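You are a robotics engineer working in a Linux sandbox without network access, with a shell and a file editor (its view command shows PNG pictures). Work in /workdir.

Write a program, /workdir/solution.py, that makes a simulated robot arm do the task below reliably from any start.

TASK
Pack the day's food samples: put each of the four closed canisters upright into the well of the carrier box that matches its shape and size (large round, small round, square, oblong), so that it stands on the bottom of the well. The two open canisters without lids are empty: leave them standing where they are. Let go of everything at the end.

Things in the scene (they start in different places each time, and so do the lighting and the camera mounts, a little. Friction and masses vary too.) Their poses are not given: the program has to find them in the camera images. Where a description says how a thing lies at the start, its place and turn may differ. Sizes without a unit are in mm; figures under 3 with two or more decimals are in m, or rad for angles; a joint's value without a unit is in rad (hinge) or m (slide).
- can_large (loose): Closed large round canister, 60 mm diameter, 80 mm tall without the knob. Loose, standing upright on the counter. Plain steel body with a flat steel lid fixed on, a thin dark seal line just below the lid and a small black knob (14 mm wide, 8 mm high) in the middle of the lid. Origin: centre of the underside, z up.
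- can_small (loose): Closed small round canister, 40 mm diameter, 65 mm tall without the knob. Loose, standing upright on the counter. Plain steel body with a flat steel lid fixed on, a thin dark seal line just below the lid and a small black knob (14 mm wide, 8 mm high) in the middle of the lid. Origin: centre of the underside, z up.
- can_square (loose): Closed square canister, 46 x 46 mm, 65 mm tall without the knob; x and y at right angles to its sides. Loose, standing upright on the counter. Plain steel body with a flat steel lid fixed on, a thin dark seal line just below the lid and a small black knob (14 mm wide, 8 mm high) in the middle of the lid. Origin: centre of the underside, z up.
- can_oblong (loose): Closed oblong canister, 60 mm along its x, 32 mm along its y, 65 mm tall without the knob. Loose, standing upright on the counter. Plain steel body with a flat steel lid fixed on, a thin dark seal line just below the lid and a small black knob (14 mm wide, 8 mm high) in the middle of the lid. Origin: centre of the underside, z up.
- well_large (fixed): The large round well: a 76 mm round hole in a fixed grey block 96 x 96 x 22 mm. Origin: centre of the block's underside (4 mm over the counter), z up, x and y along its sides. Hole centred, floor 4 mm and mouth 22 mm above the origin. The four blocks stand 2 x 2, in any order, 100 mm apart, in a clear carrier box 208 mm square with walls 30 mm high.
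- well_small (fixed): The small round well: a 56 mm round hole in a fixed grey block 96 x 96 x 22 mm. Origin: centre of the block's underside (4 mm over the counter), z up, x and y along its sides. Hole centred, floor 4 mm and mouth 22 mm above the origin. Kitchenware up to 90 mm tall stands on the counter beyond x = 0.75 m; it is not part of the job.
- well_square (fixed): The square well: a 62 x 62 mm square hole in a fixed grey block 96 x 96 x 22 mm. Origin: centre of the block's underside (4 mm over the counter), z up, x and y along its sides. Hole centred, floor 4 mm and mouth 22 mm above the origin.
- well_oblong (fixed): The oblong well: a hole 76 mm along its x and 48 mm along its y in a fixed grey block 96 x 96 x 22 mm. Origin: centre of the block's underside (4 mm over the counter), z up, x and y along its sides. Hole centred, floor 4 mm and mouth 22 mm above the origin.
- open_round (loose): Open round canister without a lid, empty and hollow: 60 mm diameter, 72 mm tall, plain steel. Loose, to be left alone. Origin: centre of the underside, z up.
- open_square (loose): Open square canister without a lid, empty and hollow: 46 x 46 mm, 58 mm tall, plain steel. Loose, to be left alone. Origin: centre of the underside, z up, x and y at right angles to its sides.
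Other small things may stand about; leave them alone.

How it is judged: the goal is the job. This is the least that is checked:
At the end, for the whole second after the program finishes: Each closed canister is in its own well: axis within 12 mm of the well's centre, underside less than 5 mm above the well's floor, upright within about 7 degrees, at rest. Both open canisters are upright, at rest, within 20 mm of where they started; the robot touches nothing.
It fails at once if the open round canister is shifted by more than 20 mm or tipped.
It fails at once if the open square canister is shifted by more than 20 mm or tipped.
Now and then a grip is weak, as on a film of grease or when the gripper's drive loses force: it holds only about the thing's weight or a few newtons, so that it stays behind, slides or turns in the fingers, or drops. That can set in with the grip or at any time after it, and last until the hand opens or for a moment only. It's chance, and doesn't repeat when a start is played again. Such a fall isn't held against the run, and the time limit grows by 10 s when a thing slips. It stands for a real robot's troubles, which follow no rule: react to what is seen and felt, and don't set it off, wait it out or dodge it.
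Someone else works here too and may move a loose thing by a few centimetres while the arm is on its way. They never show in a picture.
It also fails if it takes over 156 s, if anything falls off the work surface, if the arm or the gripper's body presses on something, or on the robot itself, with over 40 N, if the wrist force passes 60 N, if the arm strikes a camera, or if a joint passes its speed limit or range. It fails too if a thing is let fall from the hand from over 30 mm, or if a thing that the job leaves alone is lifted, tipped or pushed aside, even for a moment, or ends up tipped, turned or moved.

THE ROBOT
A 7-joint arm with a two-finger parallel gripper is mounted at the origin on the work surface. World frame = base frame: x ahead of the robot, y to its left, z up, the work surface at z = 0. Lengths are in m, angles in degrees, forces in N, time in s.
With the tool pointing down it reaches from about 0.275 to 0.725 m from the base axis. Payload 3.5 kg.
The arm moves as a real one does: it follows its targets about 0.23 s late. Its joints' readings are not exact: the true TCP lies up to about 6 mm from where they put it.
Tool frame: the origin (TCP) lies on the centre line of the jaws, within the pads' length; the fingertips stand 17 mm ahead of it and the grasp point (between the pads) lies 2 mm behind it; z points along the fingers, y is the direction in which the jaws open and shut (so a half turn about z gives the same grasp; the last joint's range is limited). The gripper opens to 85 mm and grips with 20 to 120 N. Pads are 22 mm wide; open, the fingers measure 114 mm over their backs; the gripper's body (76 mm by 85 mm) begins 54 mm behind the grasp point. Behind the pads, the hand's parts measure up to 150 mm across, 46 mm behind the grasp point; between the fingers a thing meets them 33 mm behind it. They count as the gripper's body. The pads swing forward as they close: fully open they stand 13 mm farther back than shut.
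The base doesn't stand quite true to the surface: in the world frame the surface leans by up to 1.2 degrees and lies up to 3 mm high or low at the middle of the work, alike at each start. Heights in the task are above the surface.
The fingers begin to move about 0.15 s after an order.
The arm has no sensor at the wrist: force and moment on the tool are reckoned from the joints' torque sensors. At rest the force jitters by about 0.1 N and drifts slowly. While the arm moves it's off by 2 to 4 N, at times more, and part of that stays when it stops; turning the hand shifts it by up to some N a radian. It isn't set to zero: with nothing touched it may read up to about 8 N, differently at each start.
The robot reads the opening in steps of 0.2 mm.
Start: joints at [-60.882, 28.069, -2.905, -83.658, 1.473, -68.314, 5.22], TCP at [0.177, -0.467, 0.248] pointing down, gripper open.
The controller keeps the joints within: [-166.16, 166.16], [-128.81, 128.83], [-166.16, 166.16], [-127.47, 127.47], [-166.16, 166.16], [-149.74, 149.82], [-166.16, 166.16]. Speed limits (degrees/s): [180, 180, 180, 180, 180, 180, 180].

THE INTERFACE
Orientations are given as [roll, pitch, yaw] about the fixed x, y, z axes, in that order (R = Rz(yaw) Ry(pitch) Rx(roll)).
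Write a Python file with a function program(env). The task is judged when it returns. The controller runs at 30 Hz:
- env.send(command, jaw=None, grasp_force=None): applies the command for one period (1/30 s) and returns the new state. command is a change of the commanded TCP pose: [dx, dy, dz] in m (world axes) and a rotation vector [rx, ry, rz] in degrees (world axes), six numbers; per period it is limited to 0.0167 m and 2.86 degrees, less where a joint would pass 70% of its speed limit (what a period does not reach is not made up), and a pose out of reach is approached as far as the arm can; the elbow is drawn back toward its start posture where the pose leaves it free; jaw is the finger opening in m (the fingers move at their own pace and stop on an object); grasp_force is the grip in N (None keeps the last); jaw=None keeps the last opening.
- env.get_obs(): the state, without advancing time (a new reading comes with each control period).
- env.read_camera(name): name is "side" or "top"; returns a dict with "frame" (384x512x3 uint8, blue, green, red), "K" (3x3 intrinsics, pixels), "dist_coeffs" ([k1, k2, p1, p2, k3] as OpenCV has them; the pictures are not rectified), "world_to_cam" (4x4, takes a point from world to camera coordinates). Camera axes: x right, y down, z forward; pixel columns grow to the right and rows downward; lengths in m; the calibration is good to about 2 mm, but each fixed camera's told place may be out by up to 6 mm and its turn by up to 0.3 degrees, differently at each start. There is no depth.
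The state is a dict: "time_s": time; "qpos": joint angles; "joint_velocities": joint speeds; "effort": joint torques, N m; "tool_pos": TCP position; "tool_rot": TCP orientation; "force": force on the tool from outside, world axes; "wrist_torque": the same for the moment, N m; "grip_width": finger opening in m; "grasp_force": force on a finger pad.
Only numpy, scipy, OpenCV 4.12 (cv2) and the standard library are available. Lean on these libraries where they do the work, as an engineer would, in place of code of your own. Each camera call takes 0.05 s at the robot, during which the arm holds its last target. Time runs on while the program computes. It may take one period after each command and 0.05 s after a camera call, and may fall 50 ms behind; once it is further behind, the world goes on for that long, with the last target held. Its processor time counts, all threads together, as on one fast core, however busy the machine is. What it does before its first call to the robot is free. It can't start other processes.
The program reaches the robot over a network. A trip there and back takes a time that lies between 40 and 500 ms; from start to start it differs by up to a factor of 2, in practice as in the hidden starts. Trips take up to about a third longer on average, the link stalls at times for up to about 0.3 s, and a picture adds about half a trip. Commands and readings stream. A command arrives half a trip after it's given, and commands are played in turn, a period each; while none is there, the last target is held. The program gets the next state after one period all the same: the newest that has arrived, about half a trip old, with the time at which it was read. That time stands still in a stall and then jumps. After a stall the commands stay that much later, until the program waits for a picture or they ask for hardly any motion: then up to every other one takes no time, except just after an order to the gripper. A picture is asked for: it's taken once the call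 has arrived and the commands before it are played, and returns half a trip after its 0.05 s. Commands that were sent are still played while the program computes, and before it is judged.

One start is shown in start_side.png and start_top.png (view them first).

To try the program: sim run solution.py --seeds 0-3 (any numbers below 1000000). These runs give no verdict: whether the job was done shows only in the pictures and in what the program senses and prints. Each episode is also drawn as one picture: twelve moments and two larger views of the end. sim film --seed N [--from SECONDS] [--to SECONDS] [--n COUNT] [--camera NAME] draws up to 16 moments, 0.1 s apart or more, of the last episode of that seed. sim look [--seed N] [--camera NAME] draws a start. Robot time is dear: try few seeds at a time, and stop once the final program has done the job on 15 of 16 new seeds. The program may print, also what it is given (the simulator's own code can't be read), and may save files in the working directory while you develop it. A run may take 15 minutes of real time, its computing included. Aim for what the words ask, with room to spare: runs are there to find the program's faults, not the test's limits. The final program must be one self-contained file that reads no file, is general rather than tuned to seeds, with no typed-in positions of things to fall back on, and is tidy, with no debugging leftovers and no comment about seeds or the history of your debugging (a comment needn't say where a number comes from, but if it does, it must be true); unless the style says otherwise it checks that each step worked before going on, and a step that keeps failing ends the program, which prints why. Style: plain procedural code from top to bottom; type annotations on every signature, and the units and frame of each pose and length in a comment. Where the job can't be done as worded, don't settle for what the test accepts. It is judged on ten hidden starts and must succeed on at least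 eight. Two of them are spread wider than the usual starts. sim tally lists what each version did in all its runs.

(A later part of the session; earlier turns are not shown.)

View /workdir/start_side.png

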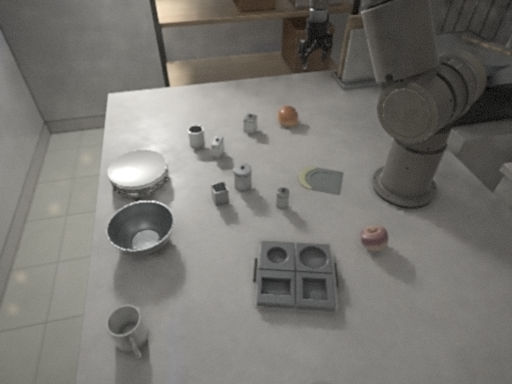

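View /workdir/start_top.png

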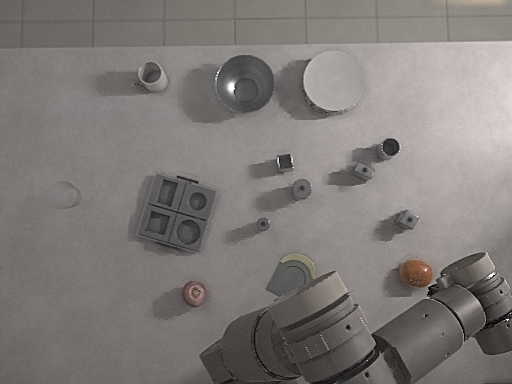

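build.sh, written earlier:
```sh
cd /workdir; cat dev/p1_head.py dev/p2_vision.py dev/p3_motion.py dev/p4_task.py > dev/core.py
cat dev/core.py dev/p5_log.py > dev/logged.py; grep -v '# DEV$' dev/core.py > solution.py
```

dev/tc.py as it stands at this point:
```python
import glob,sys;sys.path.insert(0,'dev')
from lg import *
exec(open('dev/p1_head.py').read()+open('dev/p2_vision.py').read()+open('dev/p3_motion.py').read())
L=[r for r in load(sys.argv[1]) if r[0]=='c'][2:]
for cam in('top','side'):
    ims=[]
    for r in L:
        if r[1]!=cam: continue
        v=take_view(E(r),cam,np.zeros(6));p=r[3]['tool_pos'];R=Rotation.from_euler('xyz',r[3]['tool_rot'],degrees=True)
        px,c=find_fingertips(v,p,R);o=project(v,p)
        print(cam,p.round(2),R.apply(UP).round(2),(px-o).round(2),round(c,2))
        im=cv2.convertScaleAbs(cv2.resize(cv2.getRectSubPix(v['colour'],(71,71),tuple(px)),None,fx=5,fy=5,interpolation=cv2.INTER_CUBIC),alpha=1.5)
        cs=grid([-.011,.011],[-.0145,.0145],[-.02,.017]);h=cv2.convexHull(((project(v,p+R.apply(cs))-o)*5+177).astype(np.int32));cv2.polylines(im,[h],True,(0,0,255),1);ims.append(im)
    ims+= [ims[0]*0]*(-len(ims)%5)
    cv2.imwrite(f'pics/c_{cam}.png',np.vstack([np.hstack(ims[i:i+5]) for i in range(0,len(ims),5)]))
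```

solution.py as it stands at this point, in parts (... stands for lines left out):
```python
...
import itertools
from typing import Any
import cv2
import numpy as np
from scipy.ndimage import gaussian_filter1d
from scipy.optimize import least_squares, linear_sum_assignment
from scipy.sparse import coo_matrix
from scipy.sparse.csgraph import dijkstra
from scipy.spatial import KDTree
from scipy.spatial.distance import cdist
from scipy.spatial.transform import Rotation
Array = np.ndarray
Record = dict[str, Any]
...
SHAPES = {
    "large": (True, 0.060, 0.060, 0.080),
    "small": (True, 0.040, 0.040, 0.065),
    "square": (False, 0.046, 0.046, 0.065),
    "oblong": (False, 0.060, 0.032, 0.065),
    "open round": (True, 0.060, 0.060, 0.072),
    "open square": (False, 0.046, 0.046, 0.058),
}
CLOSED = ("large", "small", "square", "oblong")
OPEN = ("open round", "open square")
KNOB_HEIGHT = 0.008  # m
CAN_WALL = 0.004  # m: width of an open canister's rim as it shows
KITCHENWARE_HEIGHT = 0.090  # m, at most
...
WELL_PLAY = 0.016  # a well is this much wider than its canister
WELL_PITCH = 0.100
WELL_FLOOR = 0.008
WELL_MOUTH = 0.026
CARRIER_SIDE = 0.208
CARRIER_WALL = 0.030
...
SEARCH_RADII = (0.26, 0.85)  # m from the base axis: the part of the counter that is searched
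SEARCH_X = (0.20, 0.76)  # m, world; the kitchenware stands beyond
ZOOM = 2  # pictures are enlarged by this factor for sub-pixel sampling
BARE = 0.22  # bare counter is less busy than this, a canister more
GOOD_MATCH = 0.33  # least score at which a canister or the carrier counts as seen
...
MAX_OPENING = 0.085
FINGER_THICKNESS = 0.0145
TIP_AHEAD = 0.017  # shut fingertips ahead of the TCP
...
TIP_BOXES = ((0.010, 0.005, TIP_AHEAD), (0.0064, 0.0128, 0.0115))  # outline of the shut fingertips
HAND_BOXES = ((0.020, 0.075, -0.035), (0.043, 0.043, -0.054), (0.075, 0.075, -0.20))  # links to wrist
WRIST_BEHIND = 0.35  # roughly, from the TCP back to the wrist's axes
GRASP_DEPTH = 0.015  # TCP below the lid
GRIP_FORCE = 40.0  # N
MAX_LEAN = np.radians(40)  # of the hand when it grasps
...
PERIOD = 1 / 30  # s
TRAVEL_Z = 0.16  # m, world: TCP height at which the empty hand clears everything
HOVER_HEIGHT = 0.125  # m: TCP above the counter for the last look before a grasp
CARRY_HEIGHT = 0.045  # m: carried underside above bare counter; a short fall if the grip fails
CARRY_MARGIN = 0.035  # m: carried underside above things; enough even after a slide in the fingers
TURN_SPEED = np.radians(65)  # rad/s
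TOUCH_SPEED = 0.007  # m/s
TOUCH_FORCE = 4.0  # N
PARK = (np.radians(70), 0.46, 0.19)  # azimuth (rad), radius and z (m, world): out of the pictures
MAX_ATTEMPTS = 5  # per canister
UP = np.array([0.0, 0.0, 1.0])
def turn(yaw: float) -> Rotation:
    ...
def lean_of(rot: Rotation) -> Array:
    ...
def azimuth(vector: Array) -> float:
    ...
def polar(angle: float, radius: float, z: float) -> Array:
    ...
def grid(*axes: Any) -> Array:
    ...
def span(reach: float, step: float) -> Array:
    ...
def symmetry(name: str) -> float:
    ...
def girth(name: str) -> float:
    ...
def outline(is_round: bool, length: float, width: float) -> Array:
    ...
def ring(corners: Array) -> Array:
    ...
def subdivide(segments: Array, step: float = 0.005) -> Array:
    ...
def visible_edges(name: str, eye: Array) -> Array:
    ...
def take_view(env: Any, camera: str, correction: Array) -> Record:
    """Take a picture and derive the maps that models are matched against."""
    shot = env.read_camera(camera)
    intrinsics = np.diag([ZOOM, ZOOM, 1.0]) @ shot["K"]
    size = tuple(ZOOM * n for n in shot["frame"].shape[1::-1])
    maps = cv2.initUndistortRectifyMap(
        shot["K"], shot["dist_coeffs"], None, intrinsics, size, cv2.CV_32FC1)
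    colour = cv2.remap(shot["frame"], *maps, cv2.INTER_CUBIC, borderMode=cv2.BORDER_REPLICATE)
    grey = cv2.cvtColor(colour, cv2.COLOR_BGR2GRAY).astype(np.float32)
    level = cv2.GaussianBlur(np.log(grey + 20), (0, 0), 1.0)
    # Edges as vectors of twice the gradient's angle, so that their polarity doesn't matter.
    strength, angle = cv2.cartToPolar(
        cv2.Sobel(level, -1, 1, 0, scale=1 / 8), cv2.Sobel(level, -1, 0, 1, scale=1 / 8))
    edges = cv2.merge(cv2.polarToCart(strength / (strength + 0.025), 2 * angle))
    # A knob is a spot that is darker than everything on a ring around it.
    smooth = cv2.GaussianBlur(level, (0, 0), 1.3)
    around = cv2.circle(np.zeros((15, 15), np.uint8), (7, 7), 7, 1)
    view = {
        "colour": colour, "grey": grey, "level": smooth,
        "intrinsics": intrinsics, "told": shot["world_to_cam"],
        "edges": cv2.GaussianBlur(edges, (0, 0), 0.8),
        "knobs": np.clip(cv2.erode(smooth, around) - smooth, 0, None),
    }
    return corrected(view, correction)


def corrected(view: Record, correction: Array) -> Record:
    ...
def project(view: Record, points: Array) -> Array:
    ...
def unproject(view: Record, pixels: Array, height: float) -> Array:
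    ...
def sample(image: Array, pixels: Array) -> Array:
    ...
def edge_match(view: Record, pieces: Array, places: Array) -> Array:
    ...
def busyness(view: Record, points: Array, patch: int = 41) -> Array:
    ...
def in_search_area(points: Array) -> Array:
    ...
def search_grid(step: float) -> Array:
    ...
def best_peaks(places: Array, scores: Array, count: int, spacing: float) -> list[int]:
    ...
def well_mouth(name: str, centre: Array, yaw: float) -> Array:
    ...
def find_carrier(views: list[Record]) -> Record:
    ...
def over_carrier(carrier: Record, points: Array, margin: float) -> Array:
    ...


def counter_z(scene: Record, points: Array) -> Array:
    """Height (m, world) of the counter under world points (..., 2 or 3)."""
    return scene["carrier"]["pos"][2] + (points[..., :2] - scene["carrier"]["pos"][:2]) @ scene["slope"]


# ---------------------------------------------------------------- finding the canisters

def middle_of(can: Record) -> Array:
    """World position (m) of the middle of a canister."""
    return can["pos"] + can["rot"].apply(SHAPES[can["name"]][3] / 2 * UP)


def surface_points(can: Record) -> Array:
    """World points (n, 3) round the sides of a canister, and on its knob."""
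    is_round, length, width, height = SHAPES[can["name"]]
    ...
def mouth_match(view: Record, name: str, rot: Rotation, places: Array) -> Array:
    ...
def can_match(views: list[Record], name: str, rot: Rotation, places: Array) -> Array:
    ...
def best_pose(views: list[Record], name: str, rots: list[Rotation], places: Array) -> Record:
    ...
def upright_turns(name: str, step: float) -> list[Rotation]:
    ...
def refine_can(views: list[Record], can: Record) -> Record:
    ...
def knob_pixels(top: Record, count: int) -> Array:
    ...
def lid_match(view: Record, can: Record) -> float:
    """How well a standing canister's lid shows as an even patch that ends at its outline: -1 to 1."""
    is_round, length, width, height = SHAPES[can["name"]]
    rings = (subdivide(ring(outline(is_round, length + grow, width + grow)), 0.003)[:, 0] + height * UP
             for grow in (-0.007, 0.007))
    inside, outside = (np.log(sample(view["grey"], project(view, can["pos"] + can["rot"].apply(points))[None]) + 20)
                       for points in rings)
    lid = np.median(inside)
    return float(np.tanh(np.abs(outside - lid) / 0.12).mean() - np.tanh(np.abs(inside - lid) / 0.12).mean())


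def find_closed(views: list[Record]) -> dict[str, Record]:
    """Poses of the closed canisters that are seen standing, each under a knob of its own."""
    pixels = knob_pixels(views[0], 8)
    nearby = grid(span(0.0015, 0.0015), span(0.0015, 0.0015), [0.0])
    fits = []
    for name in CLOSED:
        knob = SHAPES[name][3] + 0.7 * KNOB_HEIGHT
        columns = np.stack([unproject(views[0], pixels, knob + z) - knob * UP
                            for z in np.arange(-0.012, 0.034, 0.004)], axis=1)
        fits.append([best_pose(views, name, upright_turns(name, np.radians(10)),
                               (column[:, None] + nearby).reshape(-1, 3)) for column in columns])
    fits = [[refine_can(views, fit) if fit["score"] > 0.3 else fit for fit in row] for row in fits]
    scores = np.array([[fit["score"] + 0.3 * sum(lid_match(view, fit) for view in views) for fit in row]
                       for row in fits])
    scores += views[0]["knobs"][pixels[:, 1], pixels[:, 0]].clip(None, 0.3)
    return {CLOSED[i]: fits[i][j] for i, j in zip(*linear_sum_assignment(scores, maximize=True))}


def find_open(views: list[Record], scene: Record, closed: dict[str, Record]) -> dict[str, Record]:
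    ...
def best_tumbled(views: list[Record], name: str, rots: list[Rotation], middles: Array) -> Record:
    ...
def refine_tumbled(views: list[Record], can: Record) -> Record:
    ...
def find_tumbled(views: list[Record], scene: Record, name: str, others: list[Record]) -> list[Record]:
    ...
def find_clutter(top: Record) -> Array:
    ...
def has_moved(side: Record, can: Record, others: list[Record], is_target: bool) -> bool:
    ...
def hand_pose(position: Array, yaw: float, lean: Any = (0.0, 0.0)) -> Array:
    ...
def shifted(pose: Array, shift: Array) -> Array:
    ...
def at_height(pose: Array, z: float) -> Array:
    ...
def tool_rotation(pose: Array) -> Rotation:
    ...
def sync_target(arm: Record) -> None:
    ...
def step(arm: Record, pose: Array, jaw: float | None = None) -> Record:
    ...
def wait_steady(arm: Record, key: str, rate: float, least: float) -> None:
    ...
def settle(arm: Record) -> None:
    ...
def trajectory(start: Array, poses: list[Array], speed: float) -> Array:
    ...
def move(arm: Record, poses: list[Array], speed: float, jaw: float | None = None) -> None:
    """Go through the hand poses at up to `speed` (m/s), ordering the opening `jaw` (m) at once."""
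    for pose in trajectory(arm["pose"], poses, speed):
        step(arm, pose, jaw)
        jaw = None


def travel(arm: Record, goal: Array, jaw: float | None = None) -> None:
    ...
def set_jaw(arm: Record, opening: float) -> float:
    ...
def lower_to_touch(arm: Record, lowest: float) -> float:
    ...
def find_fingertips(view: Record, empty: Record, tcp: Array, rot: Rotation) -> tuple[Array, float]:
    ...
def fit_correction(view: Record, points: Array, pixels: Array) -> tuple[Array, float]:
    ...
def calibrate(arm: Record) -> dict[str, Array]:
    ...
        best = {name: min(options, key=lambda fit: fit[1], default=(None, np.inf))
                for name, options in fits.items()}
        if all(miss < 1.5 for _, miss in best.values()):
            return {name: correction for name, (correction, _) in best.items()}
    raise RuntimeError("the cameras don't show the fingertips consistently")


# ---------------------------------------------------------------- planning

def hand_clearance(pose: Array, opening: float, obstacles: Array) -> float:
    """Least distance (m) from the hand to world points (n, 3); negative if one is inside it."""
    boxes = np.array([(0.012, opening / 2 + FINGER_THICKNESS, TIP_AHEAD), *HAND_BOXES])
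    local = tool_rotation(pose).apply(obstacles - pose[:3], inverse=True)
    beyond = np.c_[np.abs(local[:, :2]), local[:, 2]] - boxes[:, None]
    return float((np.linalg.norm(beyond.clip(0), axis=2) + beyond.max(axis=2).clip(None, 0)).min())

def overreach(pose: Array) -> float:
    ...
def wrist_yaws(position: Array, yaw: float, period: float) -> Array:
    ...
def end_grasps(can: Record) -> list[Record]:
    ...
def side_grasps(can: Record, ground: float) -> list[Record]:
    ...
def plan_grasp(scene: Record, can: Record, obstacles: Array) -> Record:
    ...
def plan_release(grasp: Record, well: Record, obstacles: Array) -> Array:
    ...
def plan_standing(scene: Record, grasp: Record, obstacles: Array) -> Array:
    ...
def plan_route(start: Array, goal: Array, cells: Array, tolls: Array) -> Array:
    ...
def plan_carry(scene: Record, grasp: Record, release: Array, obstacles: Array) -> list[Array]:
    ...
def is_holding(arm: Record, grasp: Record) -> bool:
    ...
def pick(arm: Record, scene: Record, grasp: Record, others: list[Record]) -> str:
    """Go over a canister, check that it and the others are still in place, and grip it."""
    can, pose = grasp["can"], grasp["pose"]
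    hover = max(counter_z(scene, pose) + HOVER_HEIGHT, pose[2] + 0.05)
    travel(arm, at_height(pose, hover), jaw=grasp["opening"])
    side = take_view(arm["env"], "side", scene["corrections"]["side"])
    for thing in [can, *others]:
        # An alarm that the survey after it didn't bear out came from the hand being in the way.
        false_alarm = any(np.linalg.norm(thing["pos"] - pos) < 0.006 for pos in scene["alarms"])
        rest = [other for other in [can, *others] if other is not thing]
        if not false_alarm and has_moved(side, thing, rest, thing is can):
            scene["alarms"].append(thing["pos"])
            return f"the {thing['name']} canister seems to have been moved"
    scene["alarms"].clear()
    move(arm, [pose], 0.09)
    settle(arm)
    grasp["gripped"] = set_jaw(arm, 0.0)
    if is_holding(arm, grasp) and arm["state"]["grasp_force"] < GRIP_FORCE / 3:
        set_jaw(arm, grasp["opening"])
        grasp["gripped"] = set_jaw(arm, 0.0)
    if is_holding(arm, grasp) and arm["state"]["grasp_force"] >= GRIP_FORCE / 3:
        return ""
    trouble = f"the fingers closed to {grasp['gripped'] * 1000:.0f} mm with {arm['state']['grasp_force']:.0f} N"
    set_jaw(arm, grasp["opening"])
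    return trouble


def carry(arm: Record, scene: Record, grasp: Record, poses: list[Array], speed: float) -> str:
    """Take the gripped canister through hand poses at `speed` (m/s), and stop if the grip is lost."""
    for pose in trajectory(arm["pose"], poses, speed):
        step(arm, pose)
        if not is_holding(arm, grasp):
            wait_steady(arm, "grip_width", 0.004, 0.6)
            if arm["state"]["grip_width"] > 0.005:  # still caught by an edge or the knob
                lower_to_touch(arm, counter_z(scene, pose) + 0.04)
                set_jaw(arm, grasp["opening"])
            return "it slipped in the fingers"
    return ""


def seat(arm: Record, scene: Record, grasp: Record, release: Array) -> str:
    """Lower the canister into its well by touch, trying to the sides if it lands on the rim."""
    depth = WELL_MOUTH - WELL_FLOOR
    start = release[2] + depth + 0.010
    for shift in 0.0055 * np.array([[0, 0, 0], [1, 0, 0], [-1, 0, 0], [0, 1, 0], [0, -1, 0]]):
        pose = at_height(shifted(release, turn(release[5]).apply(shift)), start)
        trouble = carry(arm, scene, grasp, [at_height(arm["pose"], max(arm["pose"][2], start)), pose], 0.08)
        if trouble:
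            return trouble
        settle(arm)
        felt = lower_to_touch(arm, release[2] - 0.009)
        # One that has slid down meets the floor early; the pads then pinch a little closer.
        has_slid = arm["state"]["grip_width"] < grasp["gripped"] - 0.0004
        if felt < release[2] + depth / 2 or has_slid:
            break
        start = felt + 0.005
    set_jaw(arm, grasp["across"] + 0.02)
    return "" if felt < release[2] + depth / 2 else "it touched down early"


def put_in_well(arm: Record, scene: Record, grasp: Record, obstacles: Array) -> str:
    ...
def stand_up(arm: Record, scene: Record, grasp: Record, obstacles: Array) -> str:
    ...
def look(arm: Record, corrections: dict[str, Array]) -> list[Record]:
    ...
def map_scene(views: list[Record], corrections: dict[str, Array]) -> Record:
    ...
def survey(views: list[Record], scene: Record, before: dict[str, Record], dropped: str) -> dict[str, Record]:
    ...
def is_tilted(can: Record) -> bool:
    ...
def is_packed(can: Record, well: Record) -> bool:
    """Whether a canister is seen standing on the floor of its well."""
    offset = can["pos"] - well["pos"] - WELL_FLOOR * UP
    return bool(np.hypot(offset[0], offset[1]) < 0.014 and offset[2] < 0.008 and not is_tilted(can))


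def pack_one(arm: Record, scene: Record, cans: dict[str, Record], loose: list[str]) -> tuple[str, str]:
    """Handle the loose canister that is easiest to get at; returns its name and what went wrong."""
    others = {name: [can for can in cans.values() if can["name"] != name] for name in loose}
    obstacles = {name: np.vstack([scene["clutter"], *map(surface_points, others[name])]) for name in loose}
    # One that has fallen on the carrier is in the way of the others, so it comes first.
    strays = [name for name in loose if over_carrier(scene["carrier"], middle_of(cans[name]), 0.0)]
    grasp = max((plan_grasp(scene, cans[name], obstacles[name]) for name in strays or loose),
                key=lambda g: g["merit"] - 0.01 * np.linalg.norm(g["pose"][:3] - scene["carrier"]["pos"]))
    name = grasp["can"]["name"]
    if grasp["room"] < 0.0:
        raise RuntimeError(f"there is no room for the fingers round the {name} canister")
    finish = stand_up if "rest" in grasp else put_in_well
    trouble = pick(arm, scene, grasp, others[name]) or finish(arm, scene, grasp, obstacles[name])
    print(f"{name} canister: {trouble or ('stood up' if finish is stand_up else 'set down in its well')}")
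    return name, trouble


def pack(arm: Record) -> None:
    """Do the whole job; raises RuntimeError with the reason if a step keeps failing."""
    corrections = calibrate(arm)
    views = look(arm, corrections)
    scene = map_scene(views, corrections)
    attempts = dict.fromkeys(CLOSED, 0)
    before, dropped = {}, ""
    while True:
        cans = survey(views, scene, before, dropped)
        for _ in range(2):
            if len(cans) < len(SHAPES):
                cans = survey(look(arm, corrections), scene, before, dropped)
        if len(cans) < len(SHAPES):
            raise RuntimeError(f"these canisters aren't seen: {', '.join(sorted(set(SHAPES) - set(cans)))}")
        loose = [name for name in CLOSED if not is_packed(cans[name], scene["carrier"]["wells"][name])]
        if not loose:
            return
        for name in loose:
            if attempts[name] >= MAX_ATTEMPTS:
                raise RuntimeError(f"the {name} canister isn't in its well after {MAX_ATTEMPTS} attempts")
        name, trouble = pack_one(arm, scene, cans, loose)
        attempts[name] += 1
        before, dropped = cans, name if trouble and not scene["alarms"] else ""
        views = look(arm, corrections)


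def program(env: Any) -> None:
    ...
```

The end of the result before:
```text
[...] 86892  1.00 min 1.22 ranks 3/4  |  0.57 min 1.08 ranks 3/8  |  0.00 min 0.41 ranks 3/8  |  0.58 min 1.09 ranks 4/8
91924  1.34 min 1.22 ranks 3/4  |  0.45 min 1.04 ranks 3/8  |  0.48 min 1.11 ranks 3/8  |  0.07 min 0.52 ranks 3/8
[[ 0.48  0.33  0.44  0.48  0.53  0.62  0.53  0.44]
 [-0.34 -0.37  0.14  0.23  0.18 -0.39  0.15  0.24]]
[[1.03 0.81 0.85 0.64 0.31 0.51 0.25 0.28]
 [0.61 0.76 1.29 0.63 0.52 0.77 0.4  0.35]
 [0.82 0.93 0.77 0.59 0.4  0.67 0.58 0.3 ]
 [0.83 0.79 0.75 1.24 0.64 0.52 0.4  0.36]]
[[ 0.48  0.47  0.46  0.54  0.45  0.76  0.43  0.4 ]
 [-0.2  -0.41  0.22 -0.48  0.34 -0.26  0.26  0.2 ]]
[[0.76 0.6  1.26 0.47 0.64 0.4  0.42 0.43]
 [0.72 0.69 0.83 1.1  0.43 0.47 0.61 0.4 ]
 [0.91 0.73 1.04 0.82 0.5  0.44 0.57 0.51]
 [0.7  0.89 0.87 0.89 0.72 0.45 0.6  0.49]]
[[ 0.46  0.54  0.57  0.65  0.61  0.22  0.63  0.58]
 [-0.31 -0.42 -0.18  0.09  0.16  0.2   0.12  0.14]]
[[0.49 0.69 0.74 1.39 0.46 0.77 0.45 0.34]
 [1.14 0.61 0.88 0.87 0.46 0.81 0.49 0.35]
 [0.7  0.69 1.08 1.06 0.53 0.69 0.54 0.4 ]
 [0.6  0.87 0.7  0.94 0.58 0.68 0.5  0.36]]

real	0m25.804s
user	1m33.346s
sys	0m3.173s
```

```bash
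cd /workdir; python3 - <<'E'
def rep(s,a,b):
    assert s.count(a)==1,(s.count(a),a);return s.replace(a,b)
s=open('dev/p4_task.py').read()
s=rep(s,'''    start = release[2] + depth + 0.010
''','''    start, lowest = release[2] + depth + 0.010, release[2] - 0.009  # m, world: z of the TCP
''')
s=rep(s,'lower_to_touch(arm, release[2] - 0.009)','lower_to_touch(arm, lowest)')
s=rep(s,'''    return "" if felt < release[2] + depth / 2 else "it touched down early"''','''    return "" if lowest < felt < release[2] + depth / 2 else "the floor wasn't felt where expected"''')
s=rep(s,'offset[2] < 0.008','offset[2] < 0.006')
s=rep(s,'''    for pose in trajectory(arm["pose"], poses, speed):
        step(arm, pose)
        if not is''','''    for pose in trajectory(arm["pose"], poses, speed):
        step(arm, pose)
        if not is''')
s=rep(s,'''    trouble = f"the fingers closed to {grasp['gripped'] * 1000:.0f} mm with {arm['state']['grasp_force']:.0f} N"
    set_jaw(arm, grasp["opening"])
    return trouble''','''    force = arm["state"]["grasp_force"]
    set_jaw(arm, grasp["opening"])
    return f"the fingers closed to {grasp['gripped'] * 1000:.0f} mm with {force:.0f} N"''')
s=rep(s,'''    print(f"{name} canister: {trouble or ('stood up' if finish is stand_up else 'set down in its well')}")''','''    outcome = trouble or ("stood up" if finish is stand_up else "set down in its well")
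    print(f"{arm['state']['time_s']:.0f} s, {name} canister: {outcome}")''')
s=rep(s,'''            raise RuntimeError(f"these canisters aren't seen: {', '.join(sorted(set(SHAPES) - set(cans)))}")''','''            raise RuntimeError("these canisters aren't seen: " + ", ".join(n for n in SHAPES if n not in cans))''')
s=rep(s,'''# ---------------------------------------------------------------- planning
''','''# ---------------------------------------------------------------- planning
# Obstacles are world points (n, 3; m) on the surfaces of the things to keep clear of.
''')
open('dev/p4_task.py','w').write(s)
s=open('dev/p2_vision.py').read()
s=rep(s,'''# ---------------------------------------------------------------- finding the canisters
''','''# ---------------------------------------------------------------- finding the canisters
# A canister is its "name", "pos" (m, world: middle of the underside), "rot" (own frame in the
# world) and the "score" of its match. `views` are the top and the side view, in that order.
''')
s=rep(s,'''    rings = (subdivide(ring(outline(is_round, length + grow, width + grow)), 0.003)[:, 0] + height * UP
             for grow in (-0.007, 0.007))
    inside, outside = (np.log(sample(view["grey"], project(view, can["pos"] + can["rot"].apply(points))[None]) + 20)
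                       for points in rings)
''','''    rings = (subdivide(ring(outline(is_round, length + grow, width + grow)), 0.003)[:, 0] + height * UP
             for grow in (-0.007, 0.007))  # m, own frame
    pixels = (project(view, can["pos"] + can["rot"].apply(points))[None] for points in rings)
    inside, outside = (np.log(sample(view["grey"], row) + 20) for row in pixels)
''')
s=rep(s,'''    fits = [[refine_can(views, fit) if''','''    # Each shape goes to the spot that suits it, judged by its edges, its lid and the knob's darkness.
    fits = [[refine_can(views, fit) if''')
s=rep(s,'''    shot = env.read_camera(camera)''','''    shot = env.read_camera(camera)''')
s=rep(s,'''"""Take a picture and derive the maps that models are matched against."""''','''"""Take a picture and derive the maps that models are matched against; see `corrected` too."""''')
open('dev/p2_vision.py','w').write(s)
E
sh dev/build.sh; cat solution.py; awk 'length>110' solution.py | wc -l; python3 -m pyflakes solution.py
```

```text
"""Pack four closed canisters into the matching wells of a carrier box.

The two fixed cameras are first calibrated against the arm's own fingertips. Then, until all four
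canisters are seen standing in their wells: survey the counter, pick a canister, carry it round the
others and set it down by touch. One that slips is found again, and stood up if it has toppled.

Units and frames, unless a comment says otherwise: lengths in m, angles in rad, forces in N, times
in s, poses in the world (base) frame. A thing's own frame has its origin in the middle of its
underside and z up. Pixels are those of the rectified, enlarged pictures made by `take_view`.
"""
import itertools
from typing import Any

import cv2
import numpy as np
from scipy.ndimage import gaussian_filter1d
from scipy.optimize import least_squares, linear_sum_assignment
from scipy.sparse import coo_matrix
from scipy.sparse.csgraph import dijkstra
from scipy.spatial import KDTree
from scipy.spatial.distance import cdist
from scipy.spatial.transform import Rotation

Array = np.ndarray
Record = dict[str, Any]

# Canisters: is it round, and its extent along its own x, y, z (m, without the knob).
SHAPES = {
    "large": (True, 0.060, 0.060, 0.080),
    "small": (True, 0.040, 0.040, 0.065),
    "square": (False, 0.046, 0.046, 0.065),
    "oblong": (False, 0.060, 0.032, 0.065),
    "open round": (True, 0.060, 0.060, 0.072),
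    "open square": (False, 0.046, 0.046, 0.058),
}
CLOSED = ("large", "small", "square", "oblong")
OPEN = ("open round", "open square")
KNOB_HEIGHT = 0.008  # m
CAN_WALL = 0.004  # m: width of an open canister's rim as it shows
KITCHENWARE_HEIGHT = 0.090  # m, at most

# Carrier (m; heights above the counter).
WELL_PLAY = 0.016  # a well is this much wider than its canister
WELL_PITCH = 0.100
WELL_FLOOR = 0.008
WELL_MOUTH = 0.026
CARRIER_SIDE = 0.208
CARRIER_WALL = 0.030

# Vision.
SEARCH_RADII = (0.26, 0.85)  # m from the base axis: the part of the counter that is searched
SEARCH_X = (0.20, 0.76)  # m, world; the kitchenware stands beyond
ZOOM = 2  # pictures are enlarged by this factor for sub-pixel sampling
BARE = 0.22  # bare counter is less busy than this, a canister more
GOOD_MATCH = 0.33  # least score at which a canister or the carrier counts as seen

# Gripper (m, tool frame).
MAX_OPENING = 0.085
FINGER_THICKNESS = 0.0145
TIP_AHEAD = 0.017  # shut fingertips ahead of the TCP
# Boxes round the tool axis that extend backward: half x, half y, z of the front face.
TIP_BOXES = ((0.010, 0.005, TIP_AHEAD), (0.0064, 0.0128, 0.0115))  # outline of the shut fingertips
HAND_BOXES = ((0.020, 0.075, -0.035), (0.043, 0.043, -0.054), (0.075, 0.075, -0.20))  # links to wrist
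WRIST_BEHIND = 0.35  # roughly, from the TCP back to the wrist's axes
GRASP_DEPTH = 0.015  # TCP below the lid
GRIP_FORCE = 40.0  # N
MAX_LEAN = np.radians(40)  # of the hand when it grasps

# Motion.
PERIOD = 1 / 30  # s
TRAVEL_Z = 0.16  # m, world: TCP height at which the empty hand clears everything
HOVER_HEIGHT = 0.125  # m: TCP above the counter for the last look before a grasp
CARRY_HEIGHT = 0.045  # m: carried underside above bare counter; a short fall if the grip fails
CARRY_MARGIN = 0.035  # m: carried underside above things; enough even after a slide in the fingers
TURN_SPEED = np.radians(65)  # rad/s
TOUCH_SPEED = 0.007  # m/s
TOUCH_FORCE = 4.0  # N
PARK = (np.radians(70), 0.46, 0.19)  # azimuth (rad), radius and z (m, world): out of the pictures
MAX_ATTEMPTS = 5  # per canister

UP = np.array([0.0, 0.0, 1.0])


# ---------------------------------------------------------------- geometry

def turn(yaw: float) -> Rotation:
    """Rotation by `yaw` (rad) about z."""
    return Rotation.from_rotvec(yaw * UP)


def lean_of(rot: Rotation) -> Array:
    """Level rotation vector (rad, world) that tips the vertical onto the z axis of `rot`."""
    axis = rot.apply(UP)
    return np.cross(UP, axis) / np.sinc(np.arccos(np.clip(axis[2], -0.999, 1)) / np.pi)


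def azimuth(vector: Array) -> float:
    """Direction (rad) of a vector seen from above; for a world position, from the base axis."""
    return float(np.arctan2(vector[1], vector[0]))


def polar(angle: float, radius: float, z: float) -> Array:
    """The vector with the given azimuth (rad), level length and height."""
    return np.array([radius * np.cos(angle), radius * np.sin(angle), z])


def grid(*axes: Any) -> Array:
    """All combinations of the values along the axes, one per row."""
    return np.stack(np.meshgrid(*axes, indexing="ij"), axis=-1).reshape(-1, len(axes))


def span(reach: float, step: float) -> Array:
    """Values `step` apart from -reach to reach, zero included."""
    count = round(reach / step)
    return step * np.arange(-count, count + 1)


def symmetry(name: str) -> float:
    """Smallest turn about z (rad) that leaves a canister looking the same; 0 if it is round."""
    is_round, length, width, _ = SHAPES[name]
    return 0.0 if is_round else np.pi / 2 if length == width else np.pi


def girth(name: str) -> float:
    """Radius (m) of the circle round a standing canister."""
    is_round, length, width, _ = SHAPES[name]
    return length / 2 if is_round else float(np.hypot(length, width)) / 2


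def outline(is_round: bool, length: float, width: float) -> Array:
    """Corners of a circle or rectangle at z = 0, anticlockwise (m, own frame)."""
    if is_round:
        angles = np.linspace(0, 2 * np.pi, 32, endpoint=False)
        return np.c_[np.cos(angles), np.sin(angles), 0 * angles] * length / 2
    return np.array([[1, 1, 0], [-1, 1, 0], [-1, -1, 0], [1, -1, 0]]) * [length / 2, width / 2, 0]


def ring(corners: Array) -> Array:
    """Segments (n, 2, 3) that join the corners into a loop."""
    return np.stack([corners, np.roll(corners, -1, axis=0)], axis=1)


def subdivide(segments: Array, step: float = 0.005) -> Array:
    """The segments (n, 2, 3), cut into pieces about `step` (m) long."""
    along = segments[:, 1] - segments[:, 0]
    counts = np.maximum(1, np.round(np.linalg.norm(along, axis=1) / step)).astype(int)
    owner = np.repeat(np.arange(len(segments)), counts)
    index = np.arange(counts.sum()) - np.repeat(np.cumsum(counts) - counts, counts)
    piece = (along / counts[:, None])[owner]
    start = segments[owner, 0] + index[:, None] * piece
    return np.stack([start, start + piece], axis=1)


def visible_edges(name: str, eye: Array) -> Array:
    """Edge pieces (n, 2, 3) of a canister that show from `eye` (m, both in its own frame)."""
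    is_round, length, width, height = SHAPES[name]
    base = ring(outline(is_round, length, width))
    normals = np.cross(base[:, 1] - base[:, 0], UP)
    facing = np.sum(normals * (eye - base[:, 0]), axis=1) > 0
    before = np.roll(facing, 1)
    feet = base[facing ^ before if is_round else facing | before, 0]
    return subdivide(np.concatenate([
        base[facing | (eye[2] < 0)],
        base[facing | (eye[2] > height)] + height * UP,
        np.stack([feet, feet + height * UP], axis=1)]))


# ---------------------------------------------------------------- pictures

def take_view(env: Any, camera: str, correction: Array) -> Record:
    """Take a picture and derive the maps that models are matched against; see `corrected` too."""
    shot = env.read_camera(camera)
    intrinsics = np.diag([ZOOM, ZOOM, 1.0]) @ shot["K"]
    size = tuple(ZOOM * n for n in shot["frame"].shape[1::-1])
    maps = cv2.initUndistortRectifyMap(
        shot["K"], shot["dist_coeffs"], None, intrinsics, size, cv2.CV_32FC1)
    colour = cv2.remap(shot["frame"], *maps, cv2.INTER_CUBIC, borderMode=cv2.BORDER_REPLICATE)
    grey = cv2.cvtColor(colour, cv2.COLOR_BGR2GRAY).astype(np.float32)
    level = cv2.GaussianBlur(np.log(grey + 20), (0, 0), 1.0)
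    # Edges as vectors of twice the gradient's angle, so that their polarity doesn't matter.
    strength, angle = cv2.cartToPolar(
        cv2.Sobel(level, -1, 1, 0, scale=1 / 8), cv2.Sobel(level, -1, 0, 1, scale=1 / 8))
    edges = cv2.merge(cv2.polarToCart(strength / (strength + 0.025), 2 * angle))
    # A knob is a spot that is darker than everything on a ring around it.
    smooth = cv2.GaussianBlur(level, (0, 0), 1.3)
    around = cv2.circle(np.zeros((15, 15), np.uint8), (7, 7), 7, 1)
    view = {
        "colour": colour, "grey": grey, "level": smooth,
        "intrinsics": intrinsics, "told": shot["world_to_cam"],
        "edges": cv2.GaussianBlur(edges, (0, 0), 0.8),
        "knobs": np.clip(cv2.erode(smooth, around) - smooth, 0, None),
    }
    return corrected(view, correction)


def corrected(view: Record, correction: Array) -> Record:
    """The view with its camera moved: rotation vector (rad) and shift (m) in the camera frame."""
    pose = Rotation.from_rotvec(correction[:3]).as_matrix() @ view["told"][:3]
    pose[:, 3] += correction[3:]
    return {**view, "matrix": view["intrinsics"] @ pose, "eye": -pose[:, :3].T @ pose[:, 3]}


def project(view: Record, points: Array) -> Array:
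    """Pixels (..., 2) of world points (..., 3)."""
    image = points @ view["matrix"][:, :3].T + view["matrix"][:, 3]
    return image[..., :2] / image[..., 2:]


def unproject(view: Record, pixels: Array, height: float) -> Array:
    """World points (n, 3) at z = `height` (m) that show at the pixels (n, 2)."""
    rays = np.c_[pixels, np.ones(len(pixels))] @ np.linalg.inv(view["matrix"][:, :3]).T
    return view["eye"] + rays * (height - view["eye"][2]) / rays[:, 2:]


def sample(image: Array, pixels: Array) -> Array:
    """Interpolated values of an image at pixels (rows, columns, 2)."""
    return cv2.remap(image, pixels.astype(np.float32), None, cv2.INTER_LINEAR)


def edge_match(view: Record, pieces: Array, places: Array) -> Array:
    """How well edge pieces (n, 2, 3; world axes) show when moved to each place (m, 3): -1 to 1."""
    ends = project(view, pieces + places.mean(axis=0))
    along = ends[:, 1] - ends[:, 0]
    lengths = np.linalg.norm(along, axis=1)
    angle = 2 * np.arctan2(along[:, 0], -along[:, 1])
    weights = np.c_[np.cos(angle), np.sin(angle)] * lengths[:, None] / lengths.sum()
    found = sample(view["edges"], project(view, places[:, None] + pieces.mean(axis=1)))
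    return found.reshape(len(places), -1) @ weights.ravel()


def busyness(view: Record, points: Array, patch: int = 41) -> Array:
    """Mean edge strength (0 to 1) in a square of `patch` pixels round each world point (n, 3)."""
    strength = cv2.blur(cv2.magnitude(*cv2.split(view["edges"])), (patch, patch))
    return sample(strength, project(view, points)[None])[0]


def in_search_area(points: Array) -> Array:
    """Which world points (n, 3) lie over the searched part of the counter."""
    radius = np.hypot(points[:, 0], points[:, 1])
    return ((SEARCH_RADII[0] < radius) & (radius < SEARCH_RADII[1])
            & (SEARCH_X[0] < points[:, 0]) & (points[:, 0] < SEARCH_X[1]))


def search_grid(step: float) -> Array:
    """World points at z = 0, `step` (m) apart, that cover the search area."""
    points = grid(np.arange(*SEARCH_X, step), span(SEARCH_RADII[1], step), [0.0])
    return points[in_search_area(points)]


def best_peaks(places: Array, scores: Array, count: int, spacing: float) -> list[int]:
    """Indices of the best-scoring places that are at least `spacing` (m) apart."""
    scores = scores.astype(float)
    peaks = []
    while len(peaks) < count and np.isfinite(scores).any():
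        peaks.append(int(np.argmax(scores)))
        scores[np.linalg.norm(places - places[peaks[-1]], axis=1) < spacing] = -np.inf
    return peaks


# ---------------------------------------------------------------- finding the carrier

def well_mouth(name: str, centre: Array, yaw: float) -> Array:
    """Edge pieces (n, 2, 3) of the mouth of a well standing at `centre`, turned by `yaw`."""
    is_round, length, width, _ = SHAPES[name]
    corners = turn(yaw).apply(outline(is_round, length + WELL_PLAY, width + WELL_PLAY))
    return subdivide(ring(corners + centre + WELL_MOUTH * UP))


def find_carrier(views: list[Record]) -> Record:
    """The carrier's pose and that of each well; positions lie on the counter, under the middles."""
    top = views[0]
    seats = grid([-0.5, 0.5], [-0.5, 0.5], [0.0]) * WELL_PITCH  # m, carrier frame
    blocks = np.concatenate([subdivide(ring(outline(False, WELL_PITCH, WELL_PITCH) + seat), 0.012)
                             for seat in seats]) + WELL_MOUTH * UP

    # Its outline and the joints between its blocks, among the places darker than their surroundings.
    places = search_grid(0.005)
    shade = cv2.blur(top["grey"], (100, 100)) / cv2.blur(top["grey"], (200, 200))
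    places = places[np.argsort(sample(shade, project(top, places)[None])[0])[:1500]]
    yaws = np.radians(np.arange(0, 90, 3))
    scores = np.array([edge_match(top, blocks @ turn(yaw).as_matrix().T, places) for yaw in yaws])
    row, column = np.unravel_index(scores.argmax(), scores.shape)
    centre, yaw = places[column], yaws[row]

    # Which well is in which seat, and which way the oblong one lies.
    nearby = grid(span(0.006, 0.002), span(0.006, 0.002), [0.0])
    scores = np.array([[[
        sum(edge_match(view, well_mouth(name, seat, yaw + quarter), centre + nearby).max()
            for view in views)
        for quarter in (0, np.pi / 2)] for seat in turn(yaw).apply(seats)] for name in CLOSED])
    _, order = linear_sum_assignment(scores.max(axis=2), maximize=True)
    layout = {name: (seats[seat], scores[i, seat].argmax() * np.pi / 2)
              for i, (name, seat) in enumerate(zip(CLOSED, order))}

    # The four mouths together give the exact pose.
    mouths = np.concatenate([well_mouth(name, *layout[name]) for name in CLOSED])
    for reach, step, yaw_step in ((0.006, 0.002, 0.015), (0.0015, 0.0005, 0.005)):
        places = centre + grid(span(reach, step), span(reach, step), span(2 * reach, 2 * step))
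        yaws = yaw + span(2 * yaw_step, yaw_step)
        scores = np.array([np.mean([edge_match(view, mouths @ turn(a).as_matrix().T, places)
                                    for view in views], axis=0) for a in yaws])
        row, column = np.unravel_index(scores.argmax(), scores.shape)
        centre, yaw = places[column], yaws[row]
    wells = {name: {"pos": centre + turn(yaw).apply(seat), "yaw": yaw + quarter}
             for name, (seat, quarter) in layout.items()}
    return {"pos": centre, "yaw": yaw, "wells": wells, "score": scores.max()}


def over_carrier(carrier: Record, points: Array, margin: float) -> Array:
    """Which world points (..., 3) lie over the carrier, grown by `margin` (m) on each side."""
    local = (points - carrier["pos"]) @ turn(carrier["yaw"]).as_matrix()
    return np.abs(local[..., :2]).max(axis=-1) < CARRIER_SIDE / 2 + margin


def counter_z(scene: Record, points: Array) -> Array:
    """Height (m, world) of the counter under world points (..., 2 or 3)."""
    return scene["carrier"]["pos"][2] + (points[..., :2] - scene["carrier"]["pos"][:2]) @ scene["slope"]


# ---------------------------------------------------------------- finding the canisters
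< truncated lines 321-790 >
...clearance(pose, grasp["across"] + 0.02, obstacles), 0.012)
        - 0.002 * abs(pose[5] - grasp["pose"][5])))


def plan_standing(scene: Record, grasp: Record, obstacles: Array) -> Array:
    """Hand pose that stands a canister, held in a side grasp, on a free part of the counter."""
    can, start = grasp["can"], grasp["pose"]
    rise = (start[:3] - can["pos"]) @ can["rot"].apply(UP)  # m: TCP above the underside
    hinge = azimuth(lean_of(can["rot"]))
    obstacles = np.vstack([obstacles, scene["carrier points"]])
    options = []
    for angle, radius in grid(span(0.8, 0.08), np.arange(0.42, 0.61, 0.045)):
        spot = polar(angle, radius, 0.0)
        spot[2] = counter_z(scene, spot) + rise
        gap = cdist([spot[:2]], obstacles[:, :2]).min() - 0.07
        if busyness(scene["first top"], spot[None] - rise * UP)[0] > BARE:  # something flat lies there
            continue
        for yaw in angle + np.radians([-90, -65, 65, 90]):  # the hand leans across the arm's reach
            pose = hand_pose(spot, yaw, polar(hinge + yaw - start[5], grasp["rest"], 0.0))
            room = min(gap, hand_clearance(pose, MAX_OPENING, obstacles)) if gap > 0 else gap
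            options.append((min(room, 0.03) - 0.2 * overreach(pose) - 0.003 * abs(yaw - start[5])
                            - 0.01 * np.linalg.norm(spot - start[:3]), room, pose))
    _, room, pose = max(options, key=lambda option: option[0], default=(0.0, 0.0, start))
    if room < 0.005:
        raise RuntimeError(f"there is no free place to stand the {can['name']} canister up")
    return pose


def plan_route(start: Array, goal: Array, cells: Array, tolls: Array) -> Array:
    """Smooth way (n, 2; m, world) from start to goal over grid cells (m, 2) with a toll per metre."""
    tree = KDTree(cells)
    pairs = tree.query_pairs(0.023, output_type="ndarray")
    costs = np.linalg.norm(cells[pairs[:, 0]] - cells[pairs[:, 1]], axis=1) * tolls[pairs].mean(axis=1)
    first, last = tree.query([start, goal])[1]
    _, previous = dijkstra(coo_matrix((costs, pairs.T), shape=(len(cells),) * 2), directed=False,
                           indices=last, return_predecessors=True)
    route = [first]
    while route[-1] != last:
        route.append(previous[route[-1]])
    way = np.vstack([start, cells[route[1:-1]], goal])
    return np.vstack([start, gaussian_filter1d(way, 1.0, axis=0, mode="nearest")[1:-1], goal])


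def plan_carry(scene: Record, grasp: Record, release: Array, obstacles: Array) -> list[Array]:
    """Hand poses from above the grasp to above `release`: low and round things, else over them."""
    name, start, carrier = grasp["can"]["name"], grasp["pose"], scene["carrier"]
    # The fingers reach beyond the canister, but only tall things reach the fingers.
    tall = obstacles[:, 2] - counter_z(scene, obstacles) > CARRY_HEIGHT + 0.029
    finger_radius = max(girth(name), grasp["across"] / 2 + FINGER_THICKNESS)
    radii = np.where(tall, finger_radius, girth(name))

    cells = grid(np.arange(*SEARCH_X, 0.01), span(0.7, 0.01), [0.0])
    gaps = np.min([KDTree(obstacles[radii == radius, :2]).query(cells[:, :2])[0] - radius
                   for radius in set(radii)], axis=0)
    reach = np.linalg.norm(cells, axis=1)
    tolls = (1 + over_carrier(carrier, cells, 0.02) + 30 * np.clip(1 - gaps / 0.032, 0, 1.5) ** 2
             + 50 * ((reach < 0.32) | (reach > 0.71)))
    route = plan_route(start[:2], release[:2], cells[:, :2], tolls)

    close = cdist(route, obstacles[:, :2]) < radii + 0.014
    on_carrier = over_carrier(carrier, np.c_[route, np.zeros(len(route))], girth(name) + 0.014)
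    needed = np.max([counter_z(scene, route) + CARRY_HEIGHT,
                     on_carrier * (carrier["pos"][2] + CARRIER_WALL + CARRY_MARGIN),
                     (close * (obstacles[:, 2] + CARRY_MARGIN)).max(axis=1)], axis=0)
    covered = np.r_[0, np.cumsum(np.linalg.norm(np.diff(route, axis=0), axis=1))]
    ramps = needed - (np.abs(covered[:, None] - covered) - 0.02).clip(0)
    heights = ramps.max(axis=1) + SHAPES[name][3] - GRASP_DEPTH
    heights[0] = max(heights[0], start[2] + CARRY_HEIGHT)
    yaws = np.interp(covered, [0, covered[-1]], [start[5], release[5]])
    return [hand_pose(np.r_[point, z], yaw) for point, z, yaw in zip(route, heights, yaws)]


# ---------------------------------------------------------------- handling a canister
# Each step returns what went wrong, or "" if it worked.

def is_holding(arm: Record, grasp: Record) -> bool:
    """Whether the fingers stand as far apart as the grasped canister is wide."""
    return abs(arm["state"]["grip_width"] - grasp["across"]) < 0.005


def pick(arm: Record, scene: Record, grasp: Record, others: list[Record]) -> str:
    """Go over a canister, check that it and the others are still in place, and grip it."""
    can, pose = grasp["can"], grasp["pose"]
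    hover = max(counter_z(scene, pose) + HOVER_HEIGHT, pose[2] + 0.05)
    travel(arm, at_height(pose, hover), jaw=grasp["opening"])
    side = take_view(arm["env"], "side", scene["corrections"]["side"])
    for thing in [can, *others]:
        # An alarm that the survey after it didn't bear out came from the hand being in the way.
        false_alarm = any(np.linalg.norm(thing["pos"] - pos) < 0.006 for pos in scene["alarms"])
        rest = [other for other in [can, *others] if other is not thing]
        if not false_alarm and has_moved(side, thing, rest, thing is can):
            scene["alarms"].append(thing["pos"])
            return f"the {thing['name']} canister seems to have been moved"
    scene["alarms"].clear()
    move(arm, [pose], 0.09)
    settle(arm)
    grasp["gripped"] = set_jaw(arm, 0.0)
    if is_holding(arm, grasp) and arm["state"]["grasp_force"] < GRIP_FORCE / 3:
        set_jaw(arm, grasp["opening"])
        grasp["gripped"] = set_jaw(arm, 0.0)
    if is_holding(arm, grasp) and arm["state"]["grasp_force"] >= GRIP_FORCE / 3:
        return ""
    force = arm["state"]["grasp_force"]
    set_jaw(arm, grasp["opening"])
    return f"the fingers closed to {grasp['gripped'] * 1000:.0f} mm with {force:.0f} N"


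def carry(arm: Record, scene: Record, grasp: Record, poses: list[Array], speed: float) -> str:
    """Take the gripped canister through hand poses at `speed` (m/s), and stop if the grip is lost."""
    for pose in trajectory(arm["pose"], poses, speed):
        step(arm, pose)
        if not is_holding(arm, grasp):
            wait_steady(arm, "grip_width", 0.004, 0.6)
            if arm["state"]["grip_width"] > 0.005:  # still caught by an edge or the knob
                lower_to_touch(arm, counter_z(scene, pose) + 0.04)
                set_jaw(arm, grasp["opening"])
            return "it slipped in the fingers"
    return ""


def seat(arm: Record, scene: Record, grasp: Record, release: Array) -> str:
    """Lower the canister into its well by touch, trying to the sides if it lands on the rim."""
    depth = WELL_MOUTH - WELL_FLOOR
    start, lowest = release[2] + depth + 0.010, release[2] - 0.009  # m, world: z of the TCP
    for shift in 0.0055 * np.array([[0, 0, 0], [1, 0, 0], [-1, 0, 0], [0, 1, 0], [0, -1, 0]]):
        pose = at_height(shifted(release, turn(release[5]).apply(shift)), start)
        trouble = carry(arm, scene, grasp, [at_height(arm["pose"], max(arm["pose"][2], start)), pose], 0.08)
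        if trouble:
            return trouble
        settle(arm)
        felt = lower_to_touch(arm, lowest)
        # One that has slid down meets the floor early; the pads then pinch a little closer.
        has_slid = arm["state"]["grip_width"] < grasp["gripped"] - 0.0004
        if felt < release[2] + depth / 2 or has_slid:
            break
        start = felt + 0.005
    set_jaw(arm, grasp["across"] + 0.02)
    return "" if lowest < felt < release[2] + depth / 2 else "the floor wasn't felt where expected"


def put_in_well(arm: Record, scene: Record, grasp: Record, obstacles: Array) -> str:
    """Lift a canister held in an end grasp, carry it to its well and let go of it there."""
    release = plan_release(grasp, scene["carrier"]["wells"][grasp["can"]["name"]], obstacles)
    poses = plan_carry(scene, grasp, release, obstacles)
    return (carry(arm, scene, grasp, [at_height(grasp["pose"], poses[0][2]), poses[0]], 0.12)
            or carry(arm, scene, grasp, poses, 0.2)
            or seat(arm, scene, grasp, release))


def stand_up(arm: Record, scene: Record, grasp: Record, obstacles: Array) -> str:
    """Lift a canister held in a side grasp, turn it upright and stand it on the counter."""
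    release = plan_standing(scene, grasp, obstacles)
    high = TRAVEL_Z + 0.03
    trouble = (carry(arm, scene, grasp, [at_height(grasp["pose"], high)], 0.15)
               or carry(arm, scene, grasp, [at_height(release, high)], 0.2))
    if not trouble:
        settle(arm)
        trouble = carry(arm, scene, grasp, [shifted(release, 0.018 * UP)], 0.12)
    if not trouble:
        settle(arm)
        felt = lower_to_touch(arm, release[2] - 0.012)
        set_jaw(arm, MAX_OPENING)
    return trouble


# ---------------------------------------------------------------- the job

def look(arm: Record, corrections: dict[str, Array]) -> list[Record]:
    """Park the arm and take the top and the side view."""
    travel(arm, hand_pose(polar(*PARK), 0.0))
    return [take_view(arm["env"], name, corrections[name]) for name in ("top", "side")]


def map_scene(views: list[Record], corrections: dict[str, Array]) -> Record:
    """What stays put: the carrier, the counter's slope, the clutter, the cameras' corrections."""
    carrier = find_carrier(views)
    if carrier["score"] < GOOD_MATCH:
        raise RuntimeError("the carrier isn't seen")
    offsets = np.array([can["pos"] - carrier["pos"] for can in find_closed(views).values()
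                        if can["score"] > GOOD_MATCH]).reshape(-1, 3)
    slope = np.linalg.solve(offsets[:, :2].T @ offsets[:, :2] + 0.04 * np.eye(2),  # ridge regression
                            offsets[:, :2].T @ offsets[:, 2])
    side = np.linspace(-CARRIER_SIDE / 2, CARRIER_SIDE / 2, 22)
    return {
        "carrier": carrier, "slope": slope, "corrections": corrections,
        "first top": views[0], "side eye": views[1]["eye"],
        "carrier points": carrier["pos"] + turn(carrier["yaw"]).apply(grid(side, side, [WELL_MOUTH])),
        "clutter": find_clutter(views[0]),
        "alarms": [],  # world positions (m) of canisters that seemed to have moved
    }


def survey(views: list[Record], scene: Record, before: dict[str, Record], dropped: str) -> dict[str, Record]:
    """Poses of the canisters that are seen, given the last survey and the name of one just dropped."""
    cans = {name: can for name, can in find_closed(views).items() if can["score"] > GOOD_MATCH}
    for name in CLOSED:
        standing = cans[name]["score"] if name in cans else 0.0
        if name in before and (name == dropped or is_tilted(before[name])
                               or standing < 0.75 * before[name]["score"]):
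            others = [cans[n] for n in cans if n != name] + [before[n] for n in OPEN]
            for tumbled in find_tumbled(views, scene, name, others):
                if tumbled["score"] > max(standing + 0.02, GOOD_MATCH) and (is_tilted(tumbled) or not standing):
                    cans[name] = tumbled
    empty = find_open(views, scene, cans)
    return cans | {name: can for name, can in empty.items() if can["score"] > GOOD_MATCH}


def is_tilted(can: Record) -> bool:
    """Whether a canister leans by more than the error of seeing it."""
    return bool(np.linalg.norm(lean_of(can["rot"])) > np.radians(13))


def is_packed(can: Record, well: Record) -> bool:
    """Whether a canister is seen standing on the floor of its well."""
    offset = can["pos"] - well["pos"] - WELL_FLOOR * UP
    return bool(np.hypot(offset[0], offset[1]) < 0.014 and offset[2] < 0.006 and not is_tilted(can))


def pack_one(arm: Record, scene: Record, cans: dict[str, Record], loose: list[str]) -> tuple[str, str]:
    """Handle the loose canister that is easiest to get at; returns its name and what went wrong."""
    others = {name: [can for can in cans.values() if can["name"] != name] for name in loose}
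    obstacles = {name: np.vstack([scene["clutter"], *map(surface_points, others[name])]) for name in loose}
    # One that has fallen on the carrier is in the way of the others, so it comes first.
    strays = [name for name in loose if over_carrier(scene["carrier"], middle_of(cans[name]), 0.0)]
    grasp = max((plan_grasp(scene, cans[name], obstacles[name]) for name in strays or loose),
                key=lambda g: g["merit"] - 0.01 * np.linalg.norm(g["pose"][:3] - scene["carrier"]["pos"]))
    name = grasp["can"]["name"]
    if grasp["room"] < 0.0:
        raise RuntimeError(f"there is no room for the fingers round the {name} canister")
    finish = stand_up if "rest" in grasp else put_in_well
    trouble = pick(arm, scene, grasp, others[name]) or finish(arm, scene, grasp, obstacles[name])
    outcome = trouble or ("stood up" if finish is stand_up else "set down in its well")
    print(f"{arm['state']['time_s']:.0f} s, {name} canister: {outcome}")
    return name, trouble


def pack(arm: Record) -> None:
    """Do the whole job; raises RuntimeError with the reason if a step keeps failing."""
    corrections = calibrate(arm)
    views = look(arm, corrections)
    scene = map_scene(views, corrections)
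    attempts = dict.fromkeys(CLOSED, 0)
    before, dropped = {}, ""
    while True:
        cans = survey(views, scene, before, dropped)
        for _ in range(2):
            if len(cans) < len(SHAPES):
                cans = survey(look(arm, corrections), scene, before, dropped)
        if len(cans) < len(SHAPES):
            raise RuntimeError("these canisters aren't seen: " + ", ".join(n for n in SHAPES if n not in cans))
        loose = [name for name in CLOSED if not is_packed(cans[name], scene["carrier"]["wells"][name])]
        if not loose:
            return
        for name in loose:
            if attempts[name] >= MAX_ATTEMPTS:
                raise RuntimeError(f"the {name} canister isn't in its well after {MAX_ATTEMPTS} attempts")
        name, trouble = pack_one(arm, scene, cans, loose)
        attempts[name] += 1
        before, dropped = cans, name if trouble and not scene["alarms"] else ""
        views = look(arm, corrections)


def program(env: Any) -> None:
    """Entry point: pack the canisters, or print why that couldn't be done."""
    state = env.get_obs()
    arm = {"env": env, "state": state,
           "pose": hand_pose(state["tool_pos"], np.radians(state["tool_rot"][2]))}
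    sync_target(arm)
    try:
        pack(arm)
        print("All four canisters are seen standing in their wells.")
    except RuntimeError as error:
        print(f"Stopped: {error}.")
3
solution.py:950:9: local variable 'felt' is assigned to but never used
```

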